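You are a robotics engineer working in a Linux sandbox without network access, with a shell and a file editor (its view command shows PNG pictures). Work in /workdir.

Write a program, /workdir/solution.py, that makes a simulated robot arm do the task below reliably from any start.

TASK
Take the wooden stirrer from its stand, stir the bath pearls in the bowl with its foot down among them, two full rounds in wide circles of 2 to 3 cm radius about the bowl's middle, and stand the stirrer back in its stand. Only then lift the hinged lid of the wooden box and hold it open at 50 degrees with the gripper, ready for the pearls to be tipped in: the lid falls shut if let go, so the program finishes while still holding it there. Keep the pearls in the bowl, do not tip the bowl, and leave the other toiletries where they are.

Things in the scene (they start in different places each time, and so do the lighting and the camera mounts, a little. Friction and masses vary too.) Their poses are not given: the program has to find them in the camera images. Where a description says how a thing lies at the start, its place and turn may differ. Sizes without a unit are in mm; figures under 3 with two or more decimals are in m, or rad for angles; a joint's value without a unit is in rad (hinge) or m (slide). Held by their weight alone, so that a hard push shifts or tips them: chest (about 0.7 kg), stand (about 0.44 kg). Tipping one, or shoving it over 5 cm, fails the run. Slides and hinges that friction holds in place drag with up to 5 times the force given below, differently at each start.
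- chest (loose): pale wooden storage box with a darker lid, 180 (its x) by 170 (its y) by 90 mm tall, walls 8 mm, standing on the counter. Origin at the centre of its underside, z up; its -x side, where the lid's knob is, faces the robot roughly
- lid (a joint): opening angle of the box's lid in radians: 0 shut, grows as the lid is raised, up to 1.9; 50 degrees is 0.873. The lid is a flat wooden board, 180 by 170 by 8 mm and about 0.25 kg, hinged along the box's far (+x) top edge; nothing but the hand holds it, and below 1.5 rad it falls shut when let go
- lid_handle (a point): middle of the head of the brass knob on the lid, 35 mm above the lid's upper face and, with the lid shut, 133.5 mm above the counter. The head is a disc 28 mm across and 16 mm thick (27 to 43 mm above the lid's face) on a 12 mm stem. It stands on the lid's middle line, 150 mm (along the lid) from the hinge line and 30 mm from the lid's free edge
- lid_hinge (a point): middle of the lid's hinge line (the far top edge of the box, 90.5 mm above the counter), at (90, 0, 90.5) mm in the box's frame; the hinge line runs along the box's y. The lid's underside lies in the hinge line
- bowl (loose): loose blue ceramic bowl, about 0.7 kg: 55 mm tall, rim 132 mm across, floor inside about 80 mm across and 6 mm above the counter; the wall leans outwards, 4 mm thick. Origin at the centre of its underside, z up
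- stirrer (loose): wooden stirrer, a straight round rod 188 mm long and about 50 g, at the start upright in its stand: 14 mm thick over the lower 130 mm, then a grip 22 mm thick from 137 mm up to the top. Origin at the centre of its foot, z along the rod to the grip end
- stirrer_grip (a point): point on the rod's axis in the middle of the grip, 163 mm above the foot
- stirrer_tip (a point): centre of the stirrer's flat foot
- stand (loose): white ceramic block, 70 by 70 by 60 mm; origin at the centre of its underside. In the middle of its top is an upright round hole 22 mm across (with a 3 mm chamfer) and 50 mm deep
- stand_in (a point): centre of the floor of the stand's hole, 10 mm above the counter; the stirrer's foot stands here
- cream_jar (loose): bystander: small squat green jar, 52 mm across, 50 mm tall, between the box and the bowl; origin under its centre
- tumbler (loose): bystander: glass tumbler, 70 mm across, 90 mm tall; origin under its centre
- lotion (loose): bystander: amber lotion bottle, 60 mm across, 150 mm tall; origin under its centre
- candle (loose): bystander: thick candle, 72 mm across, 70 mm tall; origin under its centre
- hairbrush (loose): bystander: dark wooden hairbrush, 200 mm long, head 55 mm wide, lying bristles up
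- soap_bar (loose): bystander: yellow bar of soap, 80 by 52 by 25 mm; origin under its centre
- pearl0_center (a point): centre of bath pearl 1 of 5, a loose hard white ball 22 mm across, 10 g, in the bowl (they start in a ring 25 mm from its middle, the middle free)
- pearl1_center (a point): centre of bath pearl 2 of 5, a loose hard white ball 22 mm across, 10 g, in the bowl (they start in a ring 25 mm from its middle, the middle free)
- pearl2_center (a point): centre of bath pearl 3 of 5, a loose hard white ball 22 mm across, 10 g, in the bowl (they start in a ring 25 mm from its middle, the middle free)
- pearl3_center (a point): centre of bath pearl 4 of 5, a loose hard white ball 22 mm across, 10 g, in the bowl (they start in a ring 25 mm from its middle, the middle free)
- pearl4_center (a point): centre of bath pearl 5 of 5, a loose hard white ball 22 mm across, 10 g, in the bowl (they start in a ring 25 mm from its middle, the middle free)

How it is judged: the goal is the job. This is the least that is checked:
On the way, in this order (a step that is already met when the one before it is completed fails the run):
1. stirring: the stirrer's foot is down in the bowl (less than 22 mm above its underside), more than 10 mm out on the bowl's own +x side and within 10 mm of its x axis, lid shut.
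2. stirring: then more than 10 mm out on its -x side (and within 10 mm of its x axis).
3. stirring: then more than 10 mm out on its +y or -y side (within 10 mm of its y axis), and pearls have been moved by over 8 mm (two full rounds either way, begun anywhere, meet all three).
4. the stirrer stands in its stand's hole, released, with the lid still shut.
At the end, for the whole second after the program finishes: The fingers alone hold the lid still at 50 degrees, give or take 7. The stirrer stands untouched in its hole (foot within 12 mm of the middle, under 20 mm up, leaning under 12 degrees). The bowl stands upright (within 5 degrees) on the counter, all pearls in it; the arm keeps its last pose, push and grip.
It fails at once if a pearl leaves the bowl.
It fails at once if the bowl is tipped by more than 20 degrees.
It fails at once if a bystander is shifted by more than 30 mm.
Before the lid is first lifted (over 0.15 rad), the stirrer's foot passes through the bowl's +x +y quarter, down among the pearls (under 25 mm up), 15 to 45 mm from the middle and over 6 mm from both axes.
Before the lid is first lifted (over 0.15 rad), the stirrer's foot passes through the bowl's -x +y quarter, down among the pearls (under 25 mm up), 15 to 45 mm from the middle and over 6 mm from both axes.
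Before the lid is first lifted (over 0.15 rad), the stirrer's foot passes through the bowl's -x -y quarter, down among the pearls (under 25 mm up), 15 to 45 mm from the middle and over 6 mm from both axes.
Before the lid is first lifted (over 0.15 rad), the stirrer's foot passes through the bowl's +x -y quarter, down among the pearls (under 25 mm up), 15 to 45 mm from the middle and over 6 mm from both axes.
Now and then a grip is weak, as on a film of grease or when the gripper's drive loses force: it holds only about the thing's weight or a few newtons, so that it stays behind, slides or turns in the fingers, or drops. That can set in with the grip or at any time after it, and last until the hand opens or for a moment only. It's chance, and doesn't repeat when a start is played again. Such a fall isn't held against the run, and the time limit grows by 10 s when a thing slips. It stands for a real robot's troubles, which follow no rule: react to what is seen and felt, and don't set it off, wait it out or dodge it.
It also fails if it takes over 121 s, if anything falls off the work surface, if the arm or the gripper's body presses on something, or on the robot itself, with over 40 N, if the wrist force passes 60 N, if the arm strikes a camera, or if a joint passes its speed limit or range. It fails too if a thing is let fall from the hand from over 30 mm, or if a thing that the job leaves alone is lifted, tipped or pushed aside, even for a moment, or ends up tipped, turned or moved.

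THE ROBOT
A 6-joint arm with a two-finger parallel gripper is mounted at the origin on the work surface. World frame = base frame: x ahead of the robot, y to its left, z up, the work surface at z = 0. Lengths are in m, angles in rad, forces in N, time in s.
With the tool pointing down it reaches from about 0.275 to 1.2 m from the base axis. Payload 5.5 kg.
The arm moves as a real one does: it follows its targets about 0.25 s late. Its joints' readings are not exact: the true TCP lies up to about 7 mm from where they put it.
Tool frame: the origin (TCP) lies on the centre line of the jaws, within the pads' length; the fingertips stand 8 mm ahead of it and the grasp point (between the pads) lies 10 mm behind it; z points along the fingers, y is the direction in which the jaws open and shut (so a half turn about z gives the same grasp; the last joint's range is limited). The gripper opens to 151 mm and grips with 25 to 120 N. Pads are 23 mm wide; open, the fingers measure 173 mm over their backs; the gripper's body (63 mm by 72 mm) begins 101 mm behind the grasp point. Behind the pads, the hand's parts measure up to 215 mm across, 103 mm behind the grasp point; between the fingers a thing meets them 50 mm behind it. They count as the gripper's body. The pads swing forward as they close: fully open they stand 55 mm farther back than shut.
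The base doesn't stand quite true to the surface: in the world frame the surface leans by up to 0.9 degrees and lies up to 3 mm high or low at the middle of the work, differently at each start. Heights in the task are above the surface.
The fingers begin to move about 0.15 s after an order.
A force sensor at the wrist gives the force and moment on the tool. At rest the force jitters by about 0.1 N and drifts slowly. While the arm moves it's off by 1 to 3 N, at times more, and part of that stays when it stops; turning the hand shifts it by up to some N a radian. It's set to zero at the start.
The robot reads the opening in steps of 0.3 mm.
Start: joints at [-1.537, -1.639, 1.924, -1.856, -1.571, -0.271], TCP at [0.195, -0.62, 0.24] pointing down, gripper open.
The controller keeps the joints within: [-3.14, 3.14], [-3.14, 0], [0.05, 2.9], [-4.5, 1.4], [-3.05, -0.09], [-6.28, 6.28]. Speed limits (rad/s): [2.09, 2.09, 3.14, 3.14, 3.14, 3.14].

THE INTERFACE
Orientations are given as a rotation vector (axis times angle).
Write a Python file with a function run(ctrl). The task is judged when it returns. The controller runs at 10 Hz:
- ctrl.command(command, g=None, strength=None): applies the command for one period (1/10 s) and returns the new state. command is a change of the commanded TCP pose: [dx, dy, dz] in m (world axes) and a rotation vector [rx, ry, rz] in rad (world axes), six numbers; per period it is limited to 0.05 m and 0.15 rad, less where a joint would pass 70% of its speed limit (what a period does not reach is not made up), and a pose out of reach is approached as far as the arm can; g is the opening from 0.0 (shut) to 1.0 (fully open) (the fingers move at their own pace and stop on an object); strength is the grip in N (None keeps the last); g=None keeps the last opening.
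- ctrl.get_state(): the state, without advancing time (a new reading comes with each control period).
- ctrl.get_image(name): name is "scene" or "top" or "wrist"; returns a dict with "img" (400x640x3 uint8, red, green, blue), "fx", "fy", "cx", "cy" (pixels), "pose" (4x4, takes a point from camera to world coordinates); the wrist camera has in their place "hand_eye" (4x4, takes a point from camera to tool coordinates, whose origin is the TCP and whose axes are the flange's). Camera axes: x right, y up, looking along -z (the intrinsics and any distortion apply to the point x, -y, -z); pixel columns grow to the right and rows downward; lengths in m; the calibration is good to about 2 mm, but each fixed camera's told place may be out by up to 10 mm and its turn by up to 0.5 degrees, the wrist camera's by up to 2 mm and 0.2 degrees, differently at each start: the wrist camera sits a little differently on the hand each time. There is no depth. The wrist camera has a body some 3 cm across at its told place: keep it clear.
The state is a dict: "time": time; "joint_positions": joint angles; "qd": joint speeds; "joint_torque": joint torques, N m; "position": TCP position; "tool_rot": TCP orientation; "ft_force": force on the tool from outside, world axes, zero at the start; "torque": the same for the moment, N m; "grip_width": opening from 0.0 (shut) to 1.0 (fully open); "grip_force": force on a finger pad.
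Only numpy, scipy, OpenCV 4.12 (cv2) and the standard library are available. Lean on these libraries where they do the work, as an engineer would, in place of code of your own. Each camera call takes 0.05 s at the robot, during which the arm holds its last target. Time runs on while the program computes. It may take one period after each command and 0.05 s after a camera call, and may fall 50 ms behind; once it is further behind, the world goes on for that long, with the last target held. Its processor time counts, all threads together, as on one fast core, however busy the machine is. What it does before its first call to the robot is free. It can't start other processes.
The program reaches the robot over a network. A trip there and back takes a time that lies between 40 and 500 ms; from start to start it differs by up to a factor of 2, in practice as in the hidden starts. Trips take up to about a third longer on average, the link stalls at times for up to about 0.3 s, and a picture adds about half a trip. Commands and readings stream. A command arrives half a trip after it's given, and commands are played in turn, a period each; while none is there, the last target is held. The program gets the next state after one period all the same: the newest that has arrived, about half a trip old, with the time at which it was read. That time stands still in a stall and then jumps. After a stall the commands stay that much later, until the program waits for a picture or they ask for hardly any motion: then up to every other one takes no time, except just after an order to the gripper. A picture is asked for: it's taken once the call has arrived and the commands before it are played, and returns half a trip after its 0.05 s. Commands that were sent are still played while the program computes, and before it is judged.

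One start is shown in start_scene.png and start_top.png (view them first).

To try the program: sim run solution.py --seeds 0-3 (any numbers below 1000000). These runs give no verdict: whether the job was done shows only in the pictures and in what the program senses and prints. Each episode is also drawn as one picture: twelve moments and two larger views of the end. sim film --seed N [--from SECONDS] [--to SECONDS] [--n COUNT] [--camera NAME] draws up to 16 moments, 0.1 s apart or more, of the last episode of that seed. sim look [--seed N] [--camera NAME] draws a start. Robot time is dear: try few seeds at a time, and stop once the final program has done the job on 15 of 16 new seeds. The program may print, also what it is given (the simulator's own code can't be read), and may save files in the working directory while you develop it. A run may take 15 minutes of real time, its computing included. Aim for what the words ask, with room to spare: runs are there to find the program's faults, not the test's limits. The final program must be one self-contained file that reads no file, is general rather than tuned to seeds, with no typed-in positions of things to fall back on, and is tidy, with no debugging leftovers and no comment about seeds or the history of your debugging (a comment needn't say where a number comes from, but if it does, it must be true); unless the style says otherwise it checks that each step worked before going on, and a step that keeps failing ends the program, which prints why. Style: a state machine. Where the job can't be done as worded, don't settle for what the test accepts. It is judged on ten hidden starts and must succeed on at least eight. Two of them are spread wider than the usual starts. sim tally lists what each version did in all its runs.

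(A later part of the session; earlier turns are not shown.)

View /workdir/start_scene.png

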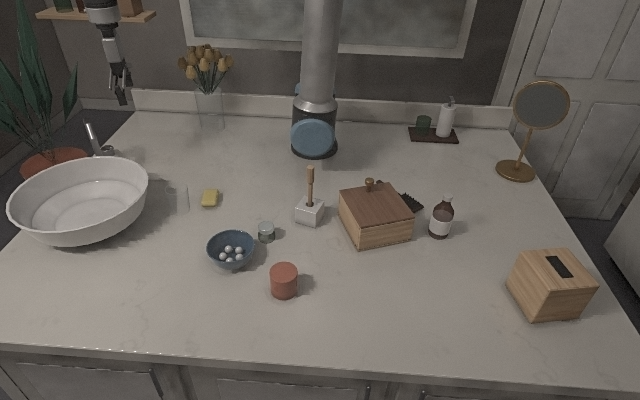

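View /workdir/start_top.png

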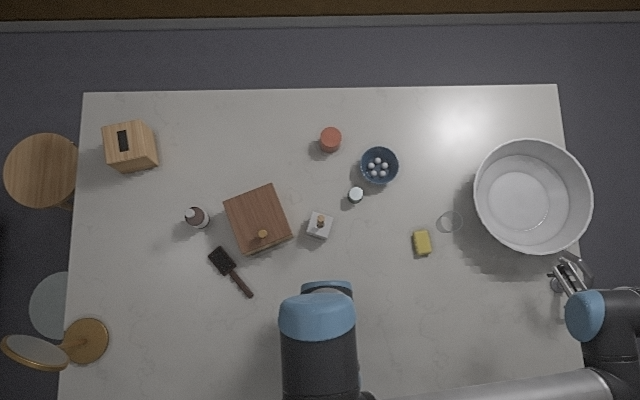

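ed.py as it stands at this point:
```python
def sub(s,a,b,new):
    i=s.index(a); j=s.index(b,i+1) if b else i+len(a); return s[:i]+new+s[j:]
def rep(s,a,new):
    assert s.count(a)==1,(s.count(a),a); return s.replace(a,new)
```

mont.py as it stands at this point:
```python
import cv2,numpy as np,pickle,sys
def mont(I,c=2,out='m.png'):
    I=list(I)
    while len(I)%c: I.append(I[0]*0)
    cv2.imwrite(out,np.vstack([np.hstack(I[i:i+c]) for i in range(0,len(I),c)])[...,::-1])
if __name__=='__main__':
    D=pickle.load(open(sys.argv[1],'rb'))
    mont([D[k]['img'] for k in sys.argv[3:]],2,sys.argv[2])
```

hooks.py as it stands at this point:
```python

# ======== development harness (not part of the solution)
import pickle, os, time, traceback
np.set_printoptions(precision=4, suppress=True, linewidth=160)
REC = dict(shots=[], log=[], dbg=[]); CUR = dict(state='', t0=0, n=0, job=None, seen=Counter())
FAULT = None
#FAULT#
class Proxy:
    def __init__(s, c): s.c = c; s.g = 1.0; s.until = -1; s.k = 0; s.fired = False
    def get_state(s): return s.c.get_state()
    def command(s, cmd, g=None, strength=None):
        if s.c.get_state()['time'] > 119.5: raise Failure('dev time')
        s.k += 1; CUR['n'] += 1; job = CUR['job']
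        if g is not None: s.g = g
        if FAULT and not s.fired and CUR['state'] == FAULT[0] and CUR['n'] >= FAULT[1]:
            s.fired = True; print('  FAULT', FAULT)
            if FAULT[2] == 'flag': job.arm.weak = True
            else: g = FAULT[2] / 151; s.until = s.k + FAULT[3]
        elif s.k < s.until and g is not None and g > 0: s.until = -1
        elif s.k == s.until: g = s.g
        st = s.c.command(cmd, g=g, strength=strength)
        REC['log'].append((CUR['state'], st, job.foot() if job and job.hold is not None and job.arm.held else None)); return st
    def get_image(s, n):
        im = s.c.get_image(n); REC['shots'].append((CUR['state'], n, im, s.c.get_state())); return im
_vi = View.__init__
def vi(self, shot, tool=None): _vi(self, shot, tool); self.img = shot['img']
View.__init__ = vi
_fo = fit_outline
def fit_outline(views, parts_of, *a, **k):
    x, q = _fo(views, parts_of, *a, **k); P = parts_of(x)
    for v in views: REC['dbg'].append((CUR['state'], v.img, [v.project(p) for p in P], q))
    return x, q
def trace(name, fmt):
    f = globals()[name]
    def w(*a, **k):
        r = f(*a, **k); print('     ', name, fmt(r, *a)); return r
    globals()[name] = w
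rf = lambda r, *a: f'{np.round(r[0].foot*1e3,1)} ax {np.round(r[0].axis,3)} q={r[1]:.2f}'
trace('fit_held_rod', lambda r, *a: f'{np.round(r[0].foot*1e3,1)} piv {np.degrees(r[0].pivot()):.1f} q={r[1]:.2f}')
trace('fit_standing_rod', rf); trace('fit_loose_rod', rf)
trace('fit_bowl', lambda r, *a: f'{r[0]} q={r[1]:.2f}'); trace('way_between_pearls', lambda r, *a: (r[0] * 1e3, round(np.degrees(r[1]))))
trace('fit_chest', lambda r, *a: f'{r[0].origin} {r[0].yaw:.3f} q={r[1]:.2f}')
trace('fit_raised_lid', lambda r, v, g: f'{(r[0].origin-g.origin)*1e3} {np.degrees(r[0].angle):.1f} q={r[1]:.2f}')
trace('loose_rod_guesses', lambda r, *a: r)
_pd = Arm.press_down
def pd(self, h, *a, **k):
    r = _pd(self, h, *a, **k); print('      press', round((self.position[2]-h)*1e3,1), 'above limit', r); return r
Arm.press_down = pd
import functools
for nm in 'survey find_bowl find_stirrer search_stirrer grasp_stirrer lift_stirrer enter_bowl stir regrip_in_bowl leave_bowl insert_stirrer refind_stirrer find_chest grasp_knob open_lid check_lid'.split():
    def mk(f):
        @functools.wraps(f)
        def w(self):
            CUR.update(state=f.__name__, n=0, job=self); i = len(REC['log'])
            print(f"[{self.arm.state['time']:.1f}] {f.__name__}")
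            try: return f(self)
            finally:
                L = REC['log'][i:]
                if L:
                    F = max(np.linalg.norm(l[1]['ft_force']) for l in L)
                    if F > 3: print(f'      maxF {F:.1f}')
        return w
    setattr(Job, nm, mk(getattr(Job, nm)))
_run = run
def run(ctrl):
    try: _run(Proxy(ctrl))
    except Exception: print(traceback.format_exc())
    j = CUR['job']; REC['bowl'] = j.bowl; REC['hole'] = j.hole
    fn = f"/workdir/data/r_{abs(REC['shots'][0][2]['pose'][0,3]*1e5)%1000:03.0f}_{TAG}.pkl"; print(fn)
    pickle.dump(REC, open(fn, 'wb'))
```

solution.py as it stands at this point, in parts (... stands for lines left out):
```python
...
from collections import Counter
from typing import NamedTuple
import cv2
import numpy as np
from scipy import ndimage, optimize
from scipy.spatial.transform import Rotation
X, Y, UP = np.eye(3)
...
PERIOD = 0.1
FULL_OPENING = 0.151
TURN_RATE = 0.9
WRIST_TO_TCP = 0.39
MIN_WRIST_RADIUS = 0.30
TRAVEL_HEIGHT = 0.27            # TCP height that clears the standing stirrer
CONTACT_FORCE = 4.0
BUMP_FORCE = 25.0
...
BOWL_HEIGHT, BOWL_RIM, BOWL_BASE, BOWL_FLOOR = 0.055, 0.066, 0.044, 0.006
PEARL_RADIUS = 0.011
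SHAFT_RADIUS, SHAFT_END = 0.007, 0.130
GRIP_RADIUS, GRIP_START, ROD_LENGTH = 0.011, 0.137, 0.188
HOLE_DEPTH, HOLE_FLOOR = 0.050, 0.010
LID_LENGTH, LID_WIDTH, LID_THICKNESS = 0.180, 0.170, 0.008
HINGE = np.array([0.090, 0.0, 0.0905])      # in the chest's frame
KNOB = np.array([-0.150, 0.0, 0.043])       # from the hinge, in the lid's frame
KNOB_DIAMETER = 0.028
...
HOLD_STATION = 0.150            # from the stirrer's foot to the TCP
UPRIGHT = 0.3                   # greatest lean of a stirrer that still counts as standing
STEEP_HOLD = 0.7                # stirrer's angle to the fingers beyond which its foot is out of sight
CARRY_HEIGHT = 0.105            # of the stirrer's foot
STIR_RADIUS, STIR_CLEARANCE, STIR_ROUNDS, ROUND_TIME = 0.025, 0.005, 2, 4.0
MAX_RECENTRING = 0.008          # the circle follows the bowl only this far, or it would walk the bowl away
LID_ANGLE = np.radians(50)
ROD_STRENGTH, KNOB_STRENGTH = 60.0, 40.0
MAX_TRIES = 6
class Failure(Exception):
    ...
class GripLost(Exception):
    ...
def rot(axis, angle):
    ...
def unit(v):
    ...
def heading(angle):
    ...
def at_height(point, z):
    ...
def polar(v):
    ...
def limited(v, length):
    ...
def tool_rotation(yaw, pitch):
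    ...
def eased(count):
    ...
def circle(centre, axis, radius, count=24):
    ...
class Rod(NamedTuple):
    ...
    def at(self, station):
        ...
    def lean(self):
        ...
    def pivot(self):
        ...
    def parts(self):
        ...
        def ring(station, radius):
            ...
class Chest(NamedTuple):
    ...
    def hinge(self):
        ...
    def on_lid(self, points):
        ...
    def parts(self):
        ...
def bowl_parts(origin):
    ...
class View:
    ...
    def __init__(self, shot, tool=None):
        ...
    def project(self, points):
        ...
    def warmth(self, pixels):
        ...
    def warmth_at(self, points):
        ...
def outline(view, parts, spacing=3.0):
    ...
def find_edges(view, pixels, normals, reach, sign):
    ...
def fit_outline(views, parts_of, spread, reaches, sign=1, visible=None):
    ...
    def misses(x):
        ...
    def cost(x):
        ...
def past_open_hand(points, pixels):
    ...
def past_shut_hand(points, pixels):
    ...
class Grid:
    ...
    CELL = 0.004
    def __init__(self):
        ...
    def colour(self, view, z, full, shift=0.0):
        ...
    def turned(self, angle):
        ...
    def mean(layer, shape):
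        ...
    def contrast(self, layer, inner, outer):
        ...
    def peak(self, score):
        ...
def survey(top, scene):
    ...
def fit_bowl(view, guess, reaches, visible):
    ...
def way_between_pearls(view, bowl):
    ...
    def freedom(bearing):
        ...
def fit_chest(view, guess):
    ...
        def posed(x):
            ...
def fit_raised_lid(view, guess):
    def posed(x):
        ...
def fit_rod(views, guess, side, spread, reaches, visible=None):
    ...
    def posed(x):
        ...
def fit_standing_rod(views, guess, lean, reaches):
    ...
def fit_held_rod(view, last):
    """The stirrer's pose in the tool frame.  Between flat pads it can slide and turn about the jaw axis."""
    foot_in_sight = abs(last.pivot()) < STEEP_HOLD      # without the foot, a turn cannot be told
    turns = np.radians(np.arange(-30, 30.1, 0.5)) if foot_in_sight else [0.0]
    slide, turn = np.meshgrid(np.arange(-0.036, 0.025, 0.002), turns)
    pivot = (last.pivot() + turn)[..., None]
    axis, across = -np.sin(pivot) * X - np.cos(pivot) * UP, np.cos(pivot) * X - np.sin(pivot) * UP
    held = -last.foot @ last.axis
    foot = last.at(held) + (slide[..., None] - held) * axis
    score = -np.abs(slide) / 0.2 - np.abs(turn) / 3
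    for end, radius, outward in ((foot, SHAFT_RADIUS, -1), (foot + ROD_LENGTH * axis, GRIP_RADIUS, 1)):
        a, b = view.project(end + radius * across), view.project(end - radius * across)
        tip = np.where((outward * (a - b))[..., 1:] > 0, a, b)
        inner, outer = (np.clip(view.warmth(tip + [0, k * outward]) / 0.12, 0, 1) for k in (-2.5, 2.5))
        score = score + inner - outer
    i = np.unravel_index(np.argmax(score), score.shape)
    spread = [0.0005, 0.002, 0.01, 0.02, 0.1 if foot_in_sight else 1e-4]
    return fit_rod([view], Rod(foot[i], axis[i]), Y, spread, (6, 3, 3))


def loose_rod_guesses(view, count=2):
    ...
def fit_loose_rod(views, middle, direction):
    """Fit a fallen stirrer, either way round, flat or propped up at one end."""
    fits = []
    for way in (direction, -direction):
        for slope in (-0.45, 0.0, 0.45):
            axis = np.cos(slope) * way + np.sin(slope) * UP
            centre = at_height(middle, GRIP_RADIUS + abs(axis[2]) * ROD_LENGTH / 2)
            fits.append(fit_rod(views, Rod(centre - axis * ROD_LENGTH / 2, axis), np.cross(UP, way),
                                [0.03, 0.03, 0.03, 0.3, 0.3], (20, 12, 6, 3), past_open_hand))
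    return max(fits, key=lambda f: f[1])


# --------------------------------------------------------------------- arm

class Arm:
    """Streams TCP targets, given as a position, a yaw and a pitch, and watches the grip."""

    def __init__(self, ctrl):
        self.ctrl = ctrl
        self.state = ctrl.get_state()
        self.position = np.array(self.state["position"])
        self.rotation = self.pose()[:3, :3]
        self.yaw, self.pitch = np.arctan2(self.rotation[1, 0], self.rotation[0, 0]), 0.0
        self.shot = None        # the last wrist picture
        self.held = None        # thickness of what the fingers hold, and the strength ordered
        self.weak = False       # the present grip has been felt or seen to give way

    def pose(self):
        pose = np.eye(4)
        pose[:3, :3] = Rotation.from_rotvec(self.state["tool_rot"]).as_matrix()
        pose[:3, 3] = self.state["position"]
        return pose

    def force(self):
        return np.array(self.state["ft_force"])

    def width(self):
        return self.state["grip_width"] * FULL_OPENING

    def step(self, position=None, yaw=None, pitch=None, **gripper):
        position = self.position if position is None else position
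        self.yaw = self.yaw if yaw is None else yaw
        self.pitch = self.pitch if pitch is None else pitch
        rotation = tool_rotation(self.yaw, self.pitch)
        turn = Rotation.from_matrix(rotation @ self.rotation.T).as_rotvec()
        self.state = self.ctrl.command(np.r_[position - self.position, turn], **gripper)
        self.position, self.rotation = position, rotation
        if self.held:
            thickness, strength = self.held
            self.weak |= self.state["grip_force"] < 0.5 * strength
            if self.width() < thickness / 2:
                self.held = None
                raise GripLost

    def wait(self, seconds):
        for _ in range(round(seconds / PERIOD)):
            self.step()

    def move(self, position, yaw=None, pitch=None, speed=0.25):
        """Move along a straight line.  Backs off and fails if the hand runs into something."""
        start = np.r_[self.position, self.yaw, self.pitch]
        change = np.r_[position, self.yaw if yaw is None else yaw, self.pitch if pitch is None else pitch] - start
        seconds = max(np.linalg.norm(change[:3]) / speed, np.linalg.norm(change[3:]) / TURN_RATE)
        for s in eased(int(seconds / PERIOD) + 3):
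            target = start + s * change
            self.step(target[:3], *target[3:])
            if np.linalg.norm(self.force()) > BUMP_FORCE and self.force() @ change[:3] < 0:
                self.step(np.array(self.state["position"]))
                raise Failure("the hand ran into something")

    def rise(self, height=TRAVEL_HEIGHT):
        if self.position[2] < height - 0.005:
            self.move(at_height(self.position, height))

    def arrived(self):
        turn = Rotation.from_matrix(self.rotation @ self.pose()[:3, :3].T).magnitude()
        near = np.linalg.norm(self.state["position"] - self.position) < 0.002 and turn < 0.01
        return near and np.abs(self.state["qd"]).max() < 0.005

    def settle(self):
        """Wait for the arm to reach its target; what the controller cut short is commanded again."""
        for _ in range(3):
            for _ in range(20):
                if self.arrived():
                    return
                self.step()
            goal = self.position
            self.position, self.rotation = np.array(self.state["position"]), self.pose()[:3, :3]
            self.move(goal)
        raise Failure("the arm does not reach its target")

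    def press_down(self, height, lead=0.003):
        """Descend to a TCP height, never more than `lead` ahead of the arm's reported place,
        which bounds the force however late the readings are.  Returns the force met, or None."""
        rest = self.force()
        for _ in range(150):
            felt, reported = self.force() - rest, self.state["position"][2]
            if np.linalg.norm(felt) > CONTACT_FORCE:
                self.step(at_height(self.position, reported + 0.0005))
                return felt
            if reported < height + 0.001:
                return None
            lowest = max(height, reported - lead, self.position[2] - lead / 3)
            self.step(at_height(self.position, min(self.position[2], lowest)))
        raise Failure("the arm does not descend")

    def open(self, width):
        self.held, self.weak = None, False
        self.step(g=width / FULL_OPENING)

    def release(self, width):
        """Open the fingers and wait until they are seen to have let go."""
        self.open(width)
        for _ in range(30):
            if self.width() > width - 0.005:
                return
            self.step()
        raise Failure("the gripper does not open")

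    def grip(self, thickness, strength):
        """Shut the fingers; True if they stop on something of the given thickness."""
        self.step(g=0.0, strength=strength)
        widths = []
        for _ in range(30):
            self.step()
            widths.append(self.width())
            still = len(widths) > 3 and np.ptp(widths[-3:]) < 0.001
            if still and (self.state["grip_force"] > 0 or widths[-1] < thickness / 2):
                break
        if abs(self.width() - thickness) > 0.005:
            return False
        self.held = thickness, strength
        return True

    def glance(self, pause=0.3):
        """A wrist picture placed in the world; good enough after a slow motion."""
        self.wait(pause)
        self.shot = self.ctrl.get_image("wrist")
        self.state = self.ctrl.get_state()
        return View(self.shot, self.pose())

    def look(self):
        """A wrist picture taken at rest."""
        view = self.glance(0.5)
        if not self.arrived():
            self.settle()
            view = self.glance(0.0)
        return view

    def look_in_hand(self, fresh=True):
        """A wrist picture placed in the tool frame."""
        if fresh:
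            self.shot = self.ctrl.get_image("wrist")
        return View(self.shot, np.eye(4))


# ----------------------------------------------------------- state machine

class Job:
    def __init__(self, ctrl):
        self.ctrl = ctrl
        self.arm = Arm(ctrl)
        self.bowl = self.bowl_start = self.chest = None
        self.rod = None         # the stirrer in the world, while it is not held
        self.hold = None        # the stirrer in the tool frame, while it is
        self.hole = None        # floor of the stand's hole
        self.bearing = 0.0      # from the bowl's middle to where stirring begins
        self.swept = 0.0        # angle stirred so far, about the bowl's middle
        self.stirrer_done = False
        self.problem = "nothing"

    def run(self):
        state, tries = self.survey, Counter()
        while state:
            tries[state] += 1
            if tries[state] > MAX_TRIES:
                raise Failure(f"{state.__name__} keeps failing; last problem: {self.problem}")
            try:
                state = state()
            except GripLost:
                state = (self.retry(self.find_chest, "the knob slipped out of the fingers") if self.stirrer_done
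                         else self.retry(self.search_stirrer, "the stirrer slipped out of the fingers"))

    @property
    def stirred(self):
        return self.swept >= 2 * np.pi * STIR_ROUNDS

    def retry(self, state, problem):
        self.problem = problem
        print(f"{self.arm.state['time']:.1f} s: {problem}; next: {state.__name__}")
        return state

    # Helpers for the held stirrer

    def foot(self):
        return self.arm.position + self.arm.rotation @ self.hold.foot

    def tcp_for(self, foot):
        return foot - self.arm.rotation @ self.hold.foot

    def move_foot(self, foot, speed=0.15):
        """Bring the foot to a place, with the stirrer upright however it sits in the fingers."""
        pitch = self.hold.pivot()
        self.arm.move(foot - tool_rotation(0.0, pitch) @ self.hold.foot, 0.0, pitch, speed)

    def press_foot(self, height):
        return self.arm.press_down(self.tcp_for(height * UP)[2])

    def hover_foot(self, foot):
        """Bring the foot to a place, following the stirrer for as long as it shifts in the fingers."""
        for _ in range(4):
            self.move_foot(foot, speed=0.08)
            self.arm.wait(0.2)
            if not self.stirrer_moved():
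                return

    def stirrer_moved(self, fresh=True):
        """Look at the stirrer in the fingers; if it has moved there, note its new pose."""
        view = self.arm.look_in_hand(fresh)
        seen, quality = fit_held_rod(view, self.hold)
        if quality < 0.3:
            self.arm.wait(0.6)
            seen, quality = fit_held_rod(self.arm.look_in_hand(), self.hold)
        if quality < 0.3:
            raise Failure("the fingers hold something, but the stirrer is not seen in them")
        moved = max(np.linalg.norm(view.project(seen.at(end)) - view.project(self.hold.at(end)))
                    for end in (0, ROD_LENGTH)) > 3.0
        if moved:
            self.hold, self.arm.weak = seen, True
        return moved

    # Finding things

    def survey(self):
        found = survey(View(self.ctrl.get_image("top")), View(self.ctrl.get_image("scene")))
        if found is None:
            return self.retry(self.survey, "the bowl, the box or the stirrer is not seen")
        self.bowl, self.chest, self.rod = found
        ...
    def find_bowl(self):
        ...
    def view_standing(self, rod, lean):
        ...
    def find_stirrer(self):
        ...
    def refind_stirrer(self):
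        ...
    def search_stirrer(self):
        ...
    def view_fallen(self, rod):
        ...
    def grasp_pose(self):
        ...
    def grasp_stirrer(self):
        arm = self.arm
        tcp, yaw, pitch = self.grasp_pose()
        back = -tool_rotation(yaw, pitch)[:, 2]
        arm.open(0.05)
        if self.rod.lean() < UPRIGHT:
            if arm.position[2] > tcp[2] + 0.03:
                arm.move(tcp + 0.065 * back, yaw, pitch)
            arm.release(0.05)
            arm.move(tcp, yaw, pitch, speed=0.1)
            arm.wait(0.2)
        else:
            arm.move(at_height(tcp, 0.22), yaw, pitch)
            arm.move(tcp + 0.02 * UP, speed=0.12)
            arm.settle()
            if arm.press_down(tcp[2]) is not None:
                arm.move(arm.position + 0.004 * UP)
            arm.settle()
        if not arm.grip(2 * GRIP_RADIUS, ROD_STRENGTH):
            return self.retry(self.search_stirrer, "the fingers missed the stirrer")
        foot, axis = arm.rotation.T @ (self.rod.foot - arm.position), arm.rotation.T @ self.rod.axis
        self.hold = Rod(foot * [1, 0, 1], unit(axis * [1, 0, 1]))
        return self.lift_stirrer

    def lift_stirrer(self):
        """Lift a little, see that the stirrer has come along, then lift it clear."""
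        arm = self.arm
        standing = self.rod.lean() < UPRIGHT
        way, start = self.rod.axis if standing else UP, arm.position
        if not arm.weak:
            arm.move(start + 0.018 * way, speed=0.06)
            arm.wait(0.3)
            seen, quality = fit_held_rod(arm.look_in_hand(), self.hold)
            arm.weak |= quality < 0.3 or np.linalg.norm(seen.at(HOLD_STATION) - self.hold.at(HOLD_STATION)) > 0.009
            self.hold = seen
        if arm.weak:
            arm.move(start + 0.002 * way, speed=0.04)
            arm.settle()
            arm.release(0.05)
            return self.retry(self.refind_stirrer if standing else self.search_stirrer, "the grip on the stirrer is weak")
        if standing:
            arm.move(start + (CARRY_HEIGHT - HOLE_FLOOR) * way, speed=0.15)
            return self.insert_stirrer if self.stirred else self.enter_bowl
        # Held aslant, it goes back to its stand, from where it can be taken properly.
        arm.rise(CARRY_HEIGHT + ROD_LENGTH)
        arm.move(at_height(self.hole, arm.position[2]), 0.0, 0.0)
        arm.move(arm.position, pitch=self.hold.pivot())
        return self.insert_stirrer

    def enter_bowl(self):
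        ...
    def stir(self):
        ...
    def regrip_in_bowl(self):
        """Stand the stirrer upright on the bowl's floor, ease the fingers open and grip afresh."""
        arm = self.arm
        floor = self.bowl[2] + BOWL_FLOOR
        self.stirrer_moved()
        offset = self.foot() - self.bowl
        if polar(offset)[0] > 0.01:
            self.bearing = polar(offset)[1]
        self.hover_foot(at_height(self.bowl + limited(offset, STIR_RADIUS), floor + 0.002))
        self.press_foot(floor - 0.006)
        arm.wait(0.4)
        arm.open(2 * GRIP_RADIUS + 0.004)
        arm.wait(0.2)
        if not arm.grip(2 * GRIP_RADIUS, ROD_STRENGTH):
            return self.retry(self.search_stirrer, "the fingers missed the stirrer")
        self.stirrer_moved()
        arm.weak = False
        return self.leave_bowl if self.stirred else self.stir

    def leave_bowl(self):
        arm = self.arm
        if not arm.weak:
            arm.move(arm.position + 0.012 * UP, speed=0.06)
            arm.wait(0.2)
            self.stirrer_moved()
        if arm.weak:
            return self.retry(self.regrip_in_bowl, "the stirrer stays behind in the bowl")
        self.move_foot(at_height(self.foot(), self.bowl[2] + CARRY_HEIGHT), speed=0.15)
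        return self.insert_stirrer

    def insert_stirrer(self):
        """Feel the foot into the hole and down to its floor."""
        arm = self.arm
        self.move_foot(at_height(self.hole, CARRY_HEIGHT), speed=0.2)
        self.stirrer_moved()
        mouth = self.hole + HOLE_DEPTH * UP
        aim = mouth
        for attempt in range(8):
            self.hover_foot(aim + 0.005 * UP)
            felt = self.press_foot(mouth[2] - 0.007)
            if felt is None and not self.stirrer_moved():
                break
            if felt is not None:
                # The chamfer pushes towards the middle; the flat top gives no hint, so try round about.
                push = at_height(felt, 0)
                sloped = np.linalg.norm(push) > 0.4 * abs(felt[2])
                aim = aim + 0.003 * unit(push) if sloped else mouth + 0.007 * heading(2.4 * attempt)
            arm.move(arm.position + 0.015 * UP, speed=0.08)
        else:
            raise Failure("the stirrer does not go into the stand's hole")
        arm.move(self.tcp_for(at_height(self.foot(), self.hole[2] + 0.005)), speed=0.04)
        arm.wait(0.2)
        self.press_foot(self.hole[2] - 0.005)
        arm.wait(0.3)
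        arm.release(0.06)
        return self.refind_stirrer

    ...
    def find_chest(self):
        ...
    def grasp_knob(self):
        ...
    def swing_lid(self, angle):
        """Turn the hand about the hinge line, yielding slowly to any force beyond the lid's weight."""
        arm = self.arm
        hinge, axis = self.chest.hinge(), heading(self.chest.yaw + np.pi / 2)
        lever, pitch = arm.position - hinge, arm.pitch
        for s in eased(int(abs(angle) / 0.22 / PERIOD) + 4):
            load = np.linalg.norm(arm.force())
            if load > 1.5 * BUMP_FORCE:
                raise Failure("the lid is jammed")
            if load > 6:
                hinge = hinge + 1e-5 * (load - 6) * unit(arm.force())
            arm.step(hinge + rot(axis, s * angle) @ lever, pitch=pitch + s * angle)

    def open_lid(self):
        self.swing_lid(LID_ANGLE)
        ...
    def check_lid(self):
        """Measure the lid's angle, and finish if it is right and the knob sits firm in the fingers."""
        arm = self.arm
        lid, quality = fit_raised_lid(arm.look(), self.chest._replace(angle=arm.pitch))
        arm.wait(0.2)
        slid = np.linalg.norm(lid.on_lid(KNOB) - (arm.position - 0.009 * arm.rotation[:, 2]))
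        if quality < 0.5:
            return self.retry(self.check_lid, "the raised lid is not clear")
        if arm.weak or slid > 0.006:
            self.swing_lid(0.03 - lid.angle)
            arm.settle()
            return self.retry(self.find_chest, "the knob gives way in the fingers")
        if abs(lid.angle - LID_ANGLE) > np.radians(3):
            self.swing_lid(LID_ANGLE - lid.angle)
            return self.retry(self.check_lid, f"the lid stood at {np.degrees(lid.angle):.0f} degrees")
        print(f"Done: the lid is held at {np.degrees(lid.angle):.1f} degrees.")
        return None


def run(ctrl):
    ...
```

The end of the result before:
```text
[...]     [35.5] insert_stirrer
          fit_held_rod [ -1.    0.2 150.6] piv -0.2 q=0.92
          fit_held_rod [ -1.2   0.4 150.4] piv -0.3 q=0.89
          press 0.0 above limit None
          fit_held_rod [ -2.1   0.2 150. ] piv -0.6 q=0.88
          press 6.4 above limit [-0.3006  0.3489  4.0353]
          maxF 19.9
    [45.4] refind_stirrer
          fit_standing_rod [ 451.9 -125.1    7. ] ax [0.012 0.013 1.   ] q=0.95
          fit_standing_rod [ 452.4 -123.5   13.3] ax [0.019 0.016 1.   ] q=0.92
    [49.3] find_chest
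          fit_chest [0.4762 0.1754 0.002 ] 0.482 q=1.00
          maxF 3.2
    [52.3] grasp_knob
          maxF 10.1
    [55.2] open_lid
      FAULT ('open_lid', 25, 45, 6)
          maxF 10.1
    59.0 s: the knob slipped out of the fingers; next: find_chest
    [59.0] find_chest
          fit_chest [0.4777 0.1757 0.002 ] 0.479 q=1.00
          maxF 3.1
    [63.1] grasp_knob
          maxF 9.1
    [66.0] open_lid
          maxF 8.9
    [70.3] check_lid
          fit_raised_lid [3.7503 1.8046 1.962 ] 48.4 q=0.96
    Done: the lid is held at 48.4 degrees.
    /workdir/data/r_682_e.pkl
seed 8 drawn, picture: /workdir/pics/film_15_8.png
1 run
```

```bash
cd /workdir; python3 - <<'E'
from ed import *
s=open('solution.py').read()
s=rep(s,"np.arange(-30, 30.1, 0.5)","np.arange(-45, 45.1, 0.5)")
s=rep(s,"np.arange(-0.036, 0.025, 0.002)","np.arange(-0.044, 0.025, 0.002)")
s=sub(s,"    def stirrer_moved(","    # Finding things",'''    def stirrer_moved(self, fresh=True):
        """Look at the stirrer in the fingers.  A small shift is followed; a larger one is a slip."""
        view = self.arm.look_in_hand(fresh)
        seen, quality = fit_held_rod(view, self.hold)
        if quality < 0.35:
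            self.arm.wait(0.6)
            seen, quality = fit_held_rod(self.arm.look_in_hand(), self.hold)
        if quality < 0.35:
            raise Failure("the fingers hold something, but the stirrer is not seen in them")
        pixels = max(np.linalg.norm(view.project(seen.at(end)) - view.project(self.hold.at(end)))
                     for end in (0, ROD_LENGTH))
        if pixels > 2.5:
            self.hold = seen
        self.arm.weak |= pixels > 5
        return pixels > 5

''')
s=sub(s,"        if not arm.weak:\n            arm.move(start + 0.018","        # Held aslant",'''        if not arm.weak:
            arm.move(start + 0.015 * way, speed=0.06)
            arm.wait(0.3)
            seen, quality = fit_held_rod(arm.look_in_hand(), self.hold)
            arm.weak |= quality < 0.35 or np.linalg.norm(seen.at(HOLD_STATION) - self.hold.at(HOLD_STATION)) > 0.007
            self.hold = seen
        if arm.weak:
            arm.press_down(start[2])
            arm.release(0.05)
            return self.retry(self.refind_stirrer if standing else self.search_stirrer, "the grip on the stirrer is weak")
        if standing:
            arm.move(start + (CARRY_HEIGHT - HOLE_FLOOR) * way, speed=0.15)
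            if self.stirrer_moved() or arm.weak:
                return self.retry(self.insert_stirrer, "the stirrer gives way in the fingers")
            return self.insert_stirrer if self.stirred else self.enter_bowl
''')
s=sub(s,"        self.hover_foot(at_height(self.bowl + limited(offset","        if not arm.grip(",'''        self.hover_foot(at_height(self.bowl + limited(offset, STIR_RADIUS), min(self.foot()[2], floor + 0.003)))
        # Pressing on down also pushes a stirrer that has slid out back into the fingers.
        arm.press_down(min(self.tcp_for((floor - 0.004) * UP)[2], floor + HOLD_STATION))
        arm.wait(0.4)
        arm.open(2 * GRIP_RADIUS + 0.002 + 0.002 * self.tries[self.regrip_in_bowl])
        arm.wait(0.2)
''')
s=rep(s,"state, tries = self.survey, Counter()","state = self.survey")
s=s.replace("            tries[state] += 1\n            if tries[state]","            self.tries[state] += 1\n            if self.tries[state]")
s=rep(s,'        self.problem = "nothing"','        self.tries = Counter()\n        self.problem = "nothing"')
s=rep(s,"len(widths) > 3 and","len(widths) > 5 and")
s=rep(s,"        aim = mouth\n","        aim, margin = mouth, 0.005 if abs(self.hold.pivot()) < UPRIGHT else 0.010\n")
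s=rep(s,"self.hover_foot(aim + 0.005 * UP)\n            felt = self.press_foot(mouth[2] - 0.007)\n            if felt is None and not self.stirrer_moved():\n                break",
"self.hover_foot(aim + margin * UP)\n            felt = self.press_foot(mouth[2] - margin - 0.002)\n            self.stirrer_moved()\n            if felt is None and self.foot()[2] < mouth[2] - 0.003:\n                break")
s=rep(s,"self.hole[2] + 0.005)), speed=0.04)","self.hole[2] + margin)), speed=0.04)")
s=rep(s,"self.press_foot(self.hole[2] - 0.005)","self.press_foot(self.hole[2] - margin)")
s=sub(s,"        arm.open(0.05)\n        if self.rod.lean()","        if not arm.grip(2",'''        if self.rod.lean() < UPRIGHT:
            arm.open(0.05)
            arm.move(tcp + 0.065 * back, yaw, pitch)
            arm.release(0.05)
            arm.move(tcp, speed=0.1)
        else:
            arm.open(0.04)
            arm.move(at_height(tcp, 0.22), yaw, pitch)
            arm.move(tcp + 0.014 * UP, speed=0.15)
            arm.wait(0.3)
            if arm.press_down(tcp[2]) is not None:
                arm.move(arm.position + 0.004 * UP)
        arm.wait(0.2)
''')
s=rep(s,'''            arm.step(hinge + rot(axis, s * angle) @ lever, pitch=pitch + s * angle)
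''','''            arm.step(hinge + rot(axis, s * angle) @ lever, pitch=pitch + s * angle)
            if arm.weak and angle > 0:
                return
''')
s=rep(s,"slid > 0.006","slid > 0.004")
s=rep(s,"_replace(angle=arm.pitch)","_replace(angle=max(arm.pitch, 0.01))")
open('solution.py','w').write(s)
h=open('hooks.py').read()
h=h.replace("{np.degrees(r[0].angle):.1f} q","{np.degrees(r[0].angle):.1f} knob {(r[0].on_lid(KNOB)-CUR[\"job\"].arm.position)@CUR[\"job\"].arm.rotation*1e3} q")
open('hooks.py','w').write(h)
E
cat > exp_body.py <<'E'
import pickle
_pk=Grid.peak
def run(ctrl):
    t,s=ctrl.get_image('top'),ctrl.get_image('scene'); sc=[]
    def pk(self,x):
        r=_pk(self,x); sc.append(float(r[0])); return r
    Grid.peak=pk
    b,c,r=survey(View(t),View(s)); print(b[:2].round(3),c.origin[:2].round(3),round(c.yaw,2),r.foot[:2].round(3),np.round([sc[0],max(sc[1:-1]),sc[-1]/2],2))
    pickle.dump((t,s,b,c.origin,c.yaw,r.foot),open(f"/workdir/data/s_{abs(t['pose'][0,3]*1e6)%10000:04.0f}.pkl",'wb'))
E
cat solution.py exp_body.py > exp.py; sim run exp.py --seeds 20-43 | grep -A0 '\[' ; cat > sv.py <<'E'
from solution import *
from mont import mont
import pickle,glob
I=[]
for f in sorted(glob.glob('data/s_*')):
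    t,s,b,c,y,r=pickle.load(open(f,'rb')); v=View(t); J=t['img'].copy()
    for P in (bowl_parts(b),Chest(c,y).parts(),Rod(r,UP).parts()):
        for a in P: cv2.polylines(J,[cv2.convexHull(np.round(v.project(a)).astype(np.int32))],True,(0,255,0),1)
    I.append(J[90:300,150:490])
mont(I,5)
E
python3 sv.py
```

View /workdir/m.png

```text
    [0.574 0.172] [ 0.574 -0.236] 0.0 [0.43  0.008] [0.9  0.69 0.83]
--
    [ 0.53  -0.116] [0.554 0.22 ] -0.44 [0.494 0.032] [0.86 0.76 0.73]
--
    [0.634 0.268] [ 0.53  -0.196] 0.0 [ 0.458 -0.004] [0.86 0.76 0.83]
--
    [ 0.614 -0.32 ] [0.522 0.272] -0.09 [0.562 0.004] [0.86 0.75 0.78]
--
    [0.562 0.336] [ 0.518 -0.32 ] -0.26 [0.57  0.052] [0.73 0.68 0.82]
--
    [ 0.538 -0.316] [0.494 0.232] 0.0 [0.522 0.068] [0.71 0.76 0.81]
--
    [ 0.49  -0.292] [0.55  0.264] 0.35 [ 0.514 -0.116] [0.78 0.71 0.83]
--
    [0.554 0.312] [ 0.53 -0.2 ] -0.35 [ 0.598 -0.04 ] [0.85 0.68 0.9 ]
--
    [ 0.542 -0.1  ] [0.614 0.216] -0.44 [0.47  0.112] [0.89 0.7  0.75]
--
    [ 0.57  -0.332] [0.482 0.108] 0.09 [ 0.454 -0.068] [0.85 0.81 0.81]
--
    [ 0.61 -0.2 ] [0.566 0.216] 0.09 [ 0.45  -0.016] [0.87 0.74 0.62]
--
    [0.606 0.1  ] [ 0.618 -0.252] 0.26 [0.454 0.028] [0.86 0.64 0.74]
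--
    [0.646 0.2  ] [ 0.61 -0.14] 0.26 [0.426 0.064] [0.87 0.75 0.67]
--
    [0.55  0.192] [ 0.486 -0.26 ] -0.26 [0.434 0.072] [0.89 0.7  0.8 ]
--
    [ 0.51  -0.228] [0.558 0.164] -0.09 [ 0.49 -0.04] [0.61 0.7  0.84]
--
    [0.566 0.196] [ 0.618 -0.152] 0.26 [0.526 0.024] [0.69 0.74 0.7 ]
--
    [ 0.574 -0.268] [0.554 0.228] -0.17 [0.55  0.028] [0.71 0.77 0.8 ]
--
    [0.618 0.22 ] [ 0.486 -0.26 ] -0.26 [0.526 0.048] [0.86 0.75 0.75]
--
    [ 0.542 -0.352] [0.542 0.288] 0.61 [0.474 0.004] [0.75 0.66 0.75]
--
    [0.658 0.196] [ 0.502 -0.184] -0.17 [ 0.506 -0.024] [0.85 0.77 0.69]
--
    [0.554 0.328] [ 0.542 -0.188] -0.17 [ 0.562 -0.012] [0.79 0.76 0.87]
--
    [ 0.526 -0.244] [0.534 0.188] 0.26 [ 0.53  -0.088] [0.76 0.75 0.78]
--
    [ 0.566 -0.284] [0.634 0.164] -0.35 [ 0.498 -0.02 ] [0.63 0.69 0.78]
--
    [ 0.494 -0.268] [0.578 0.228] 0.52 [0.466 0.052] [0.88 0.65 0.76]
```

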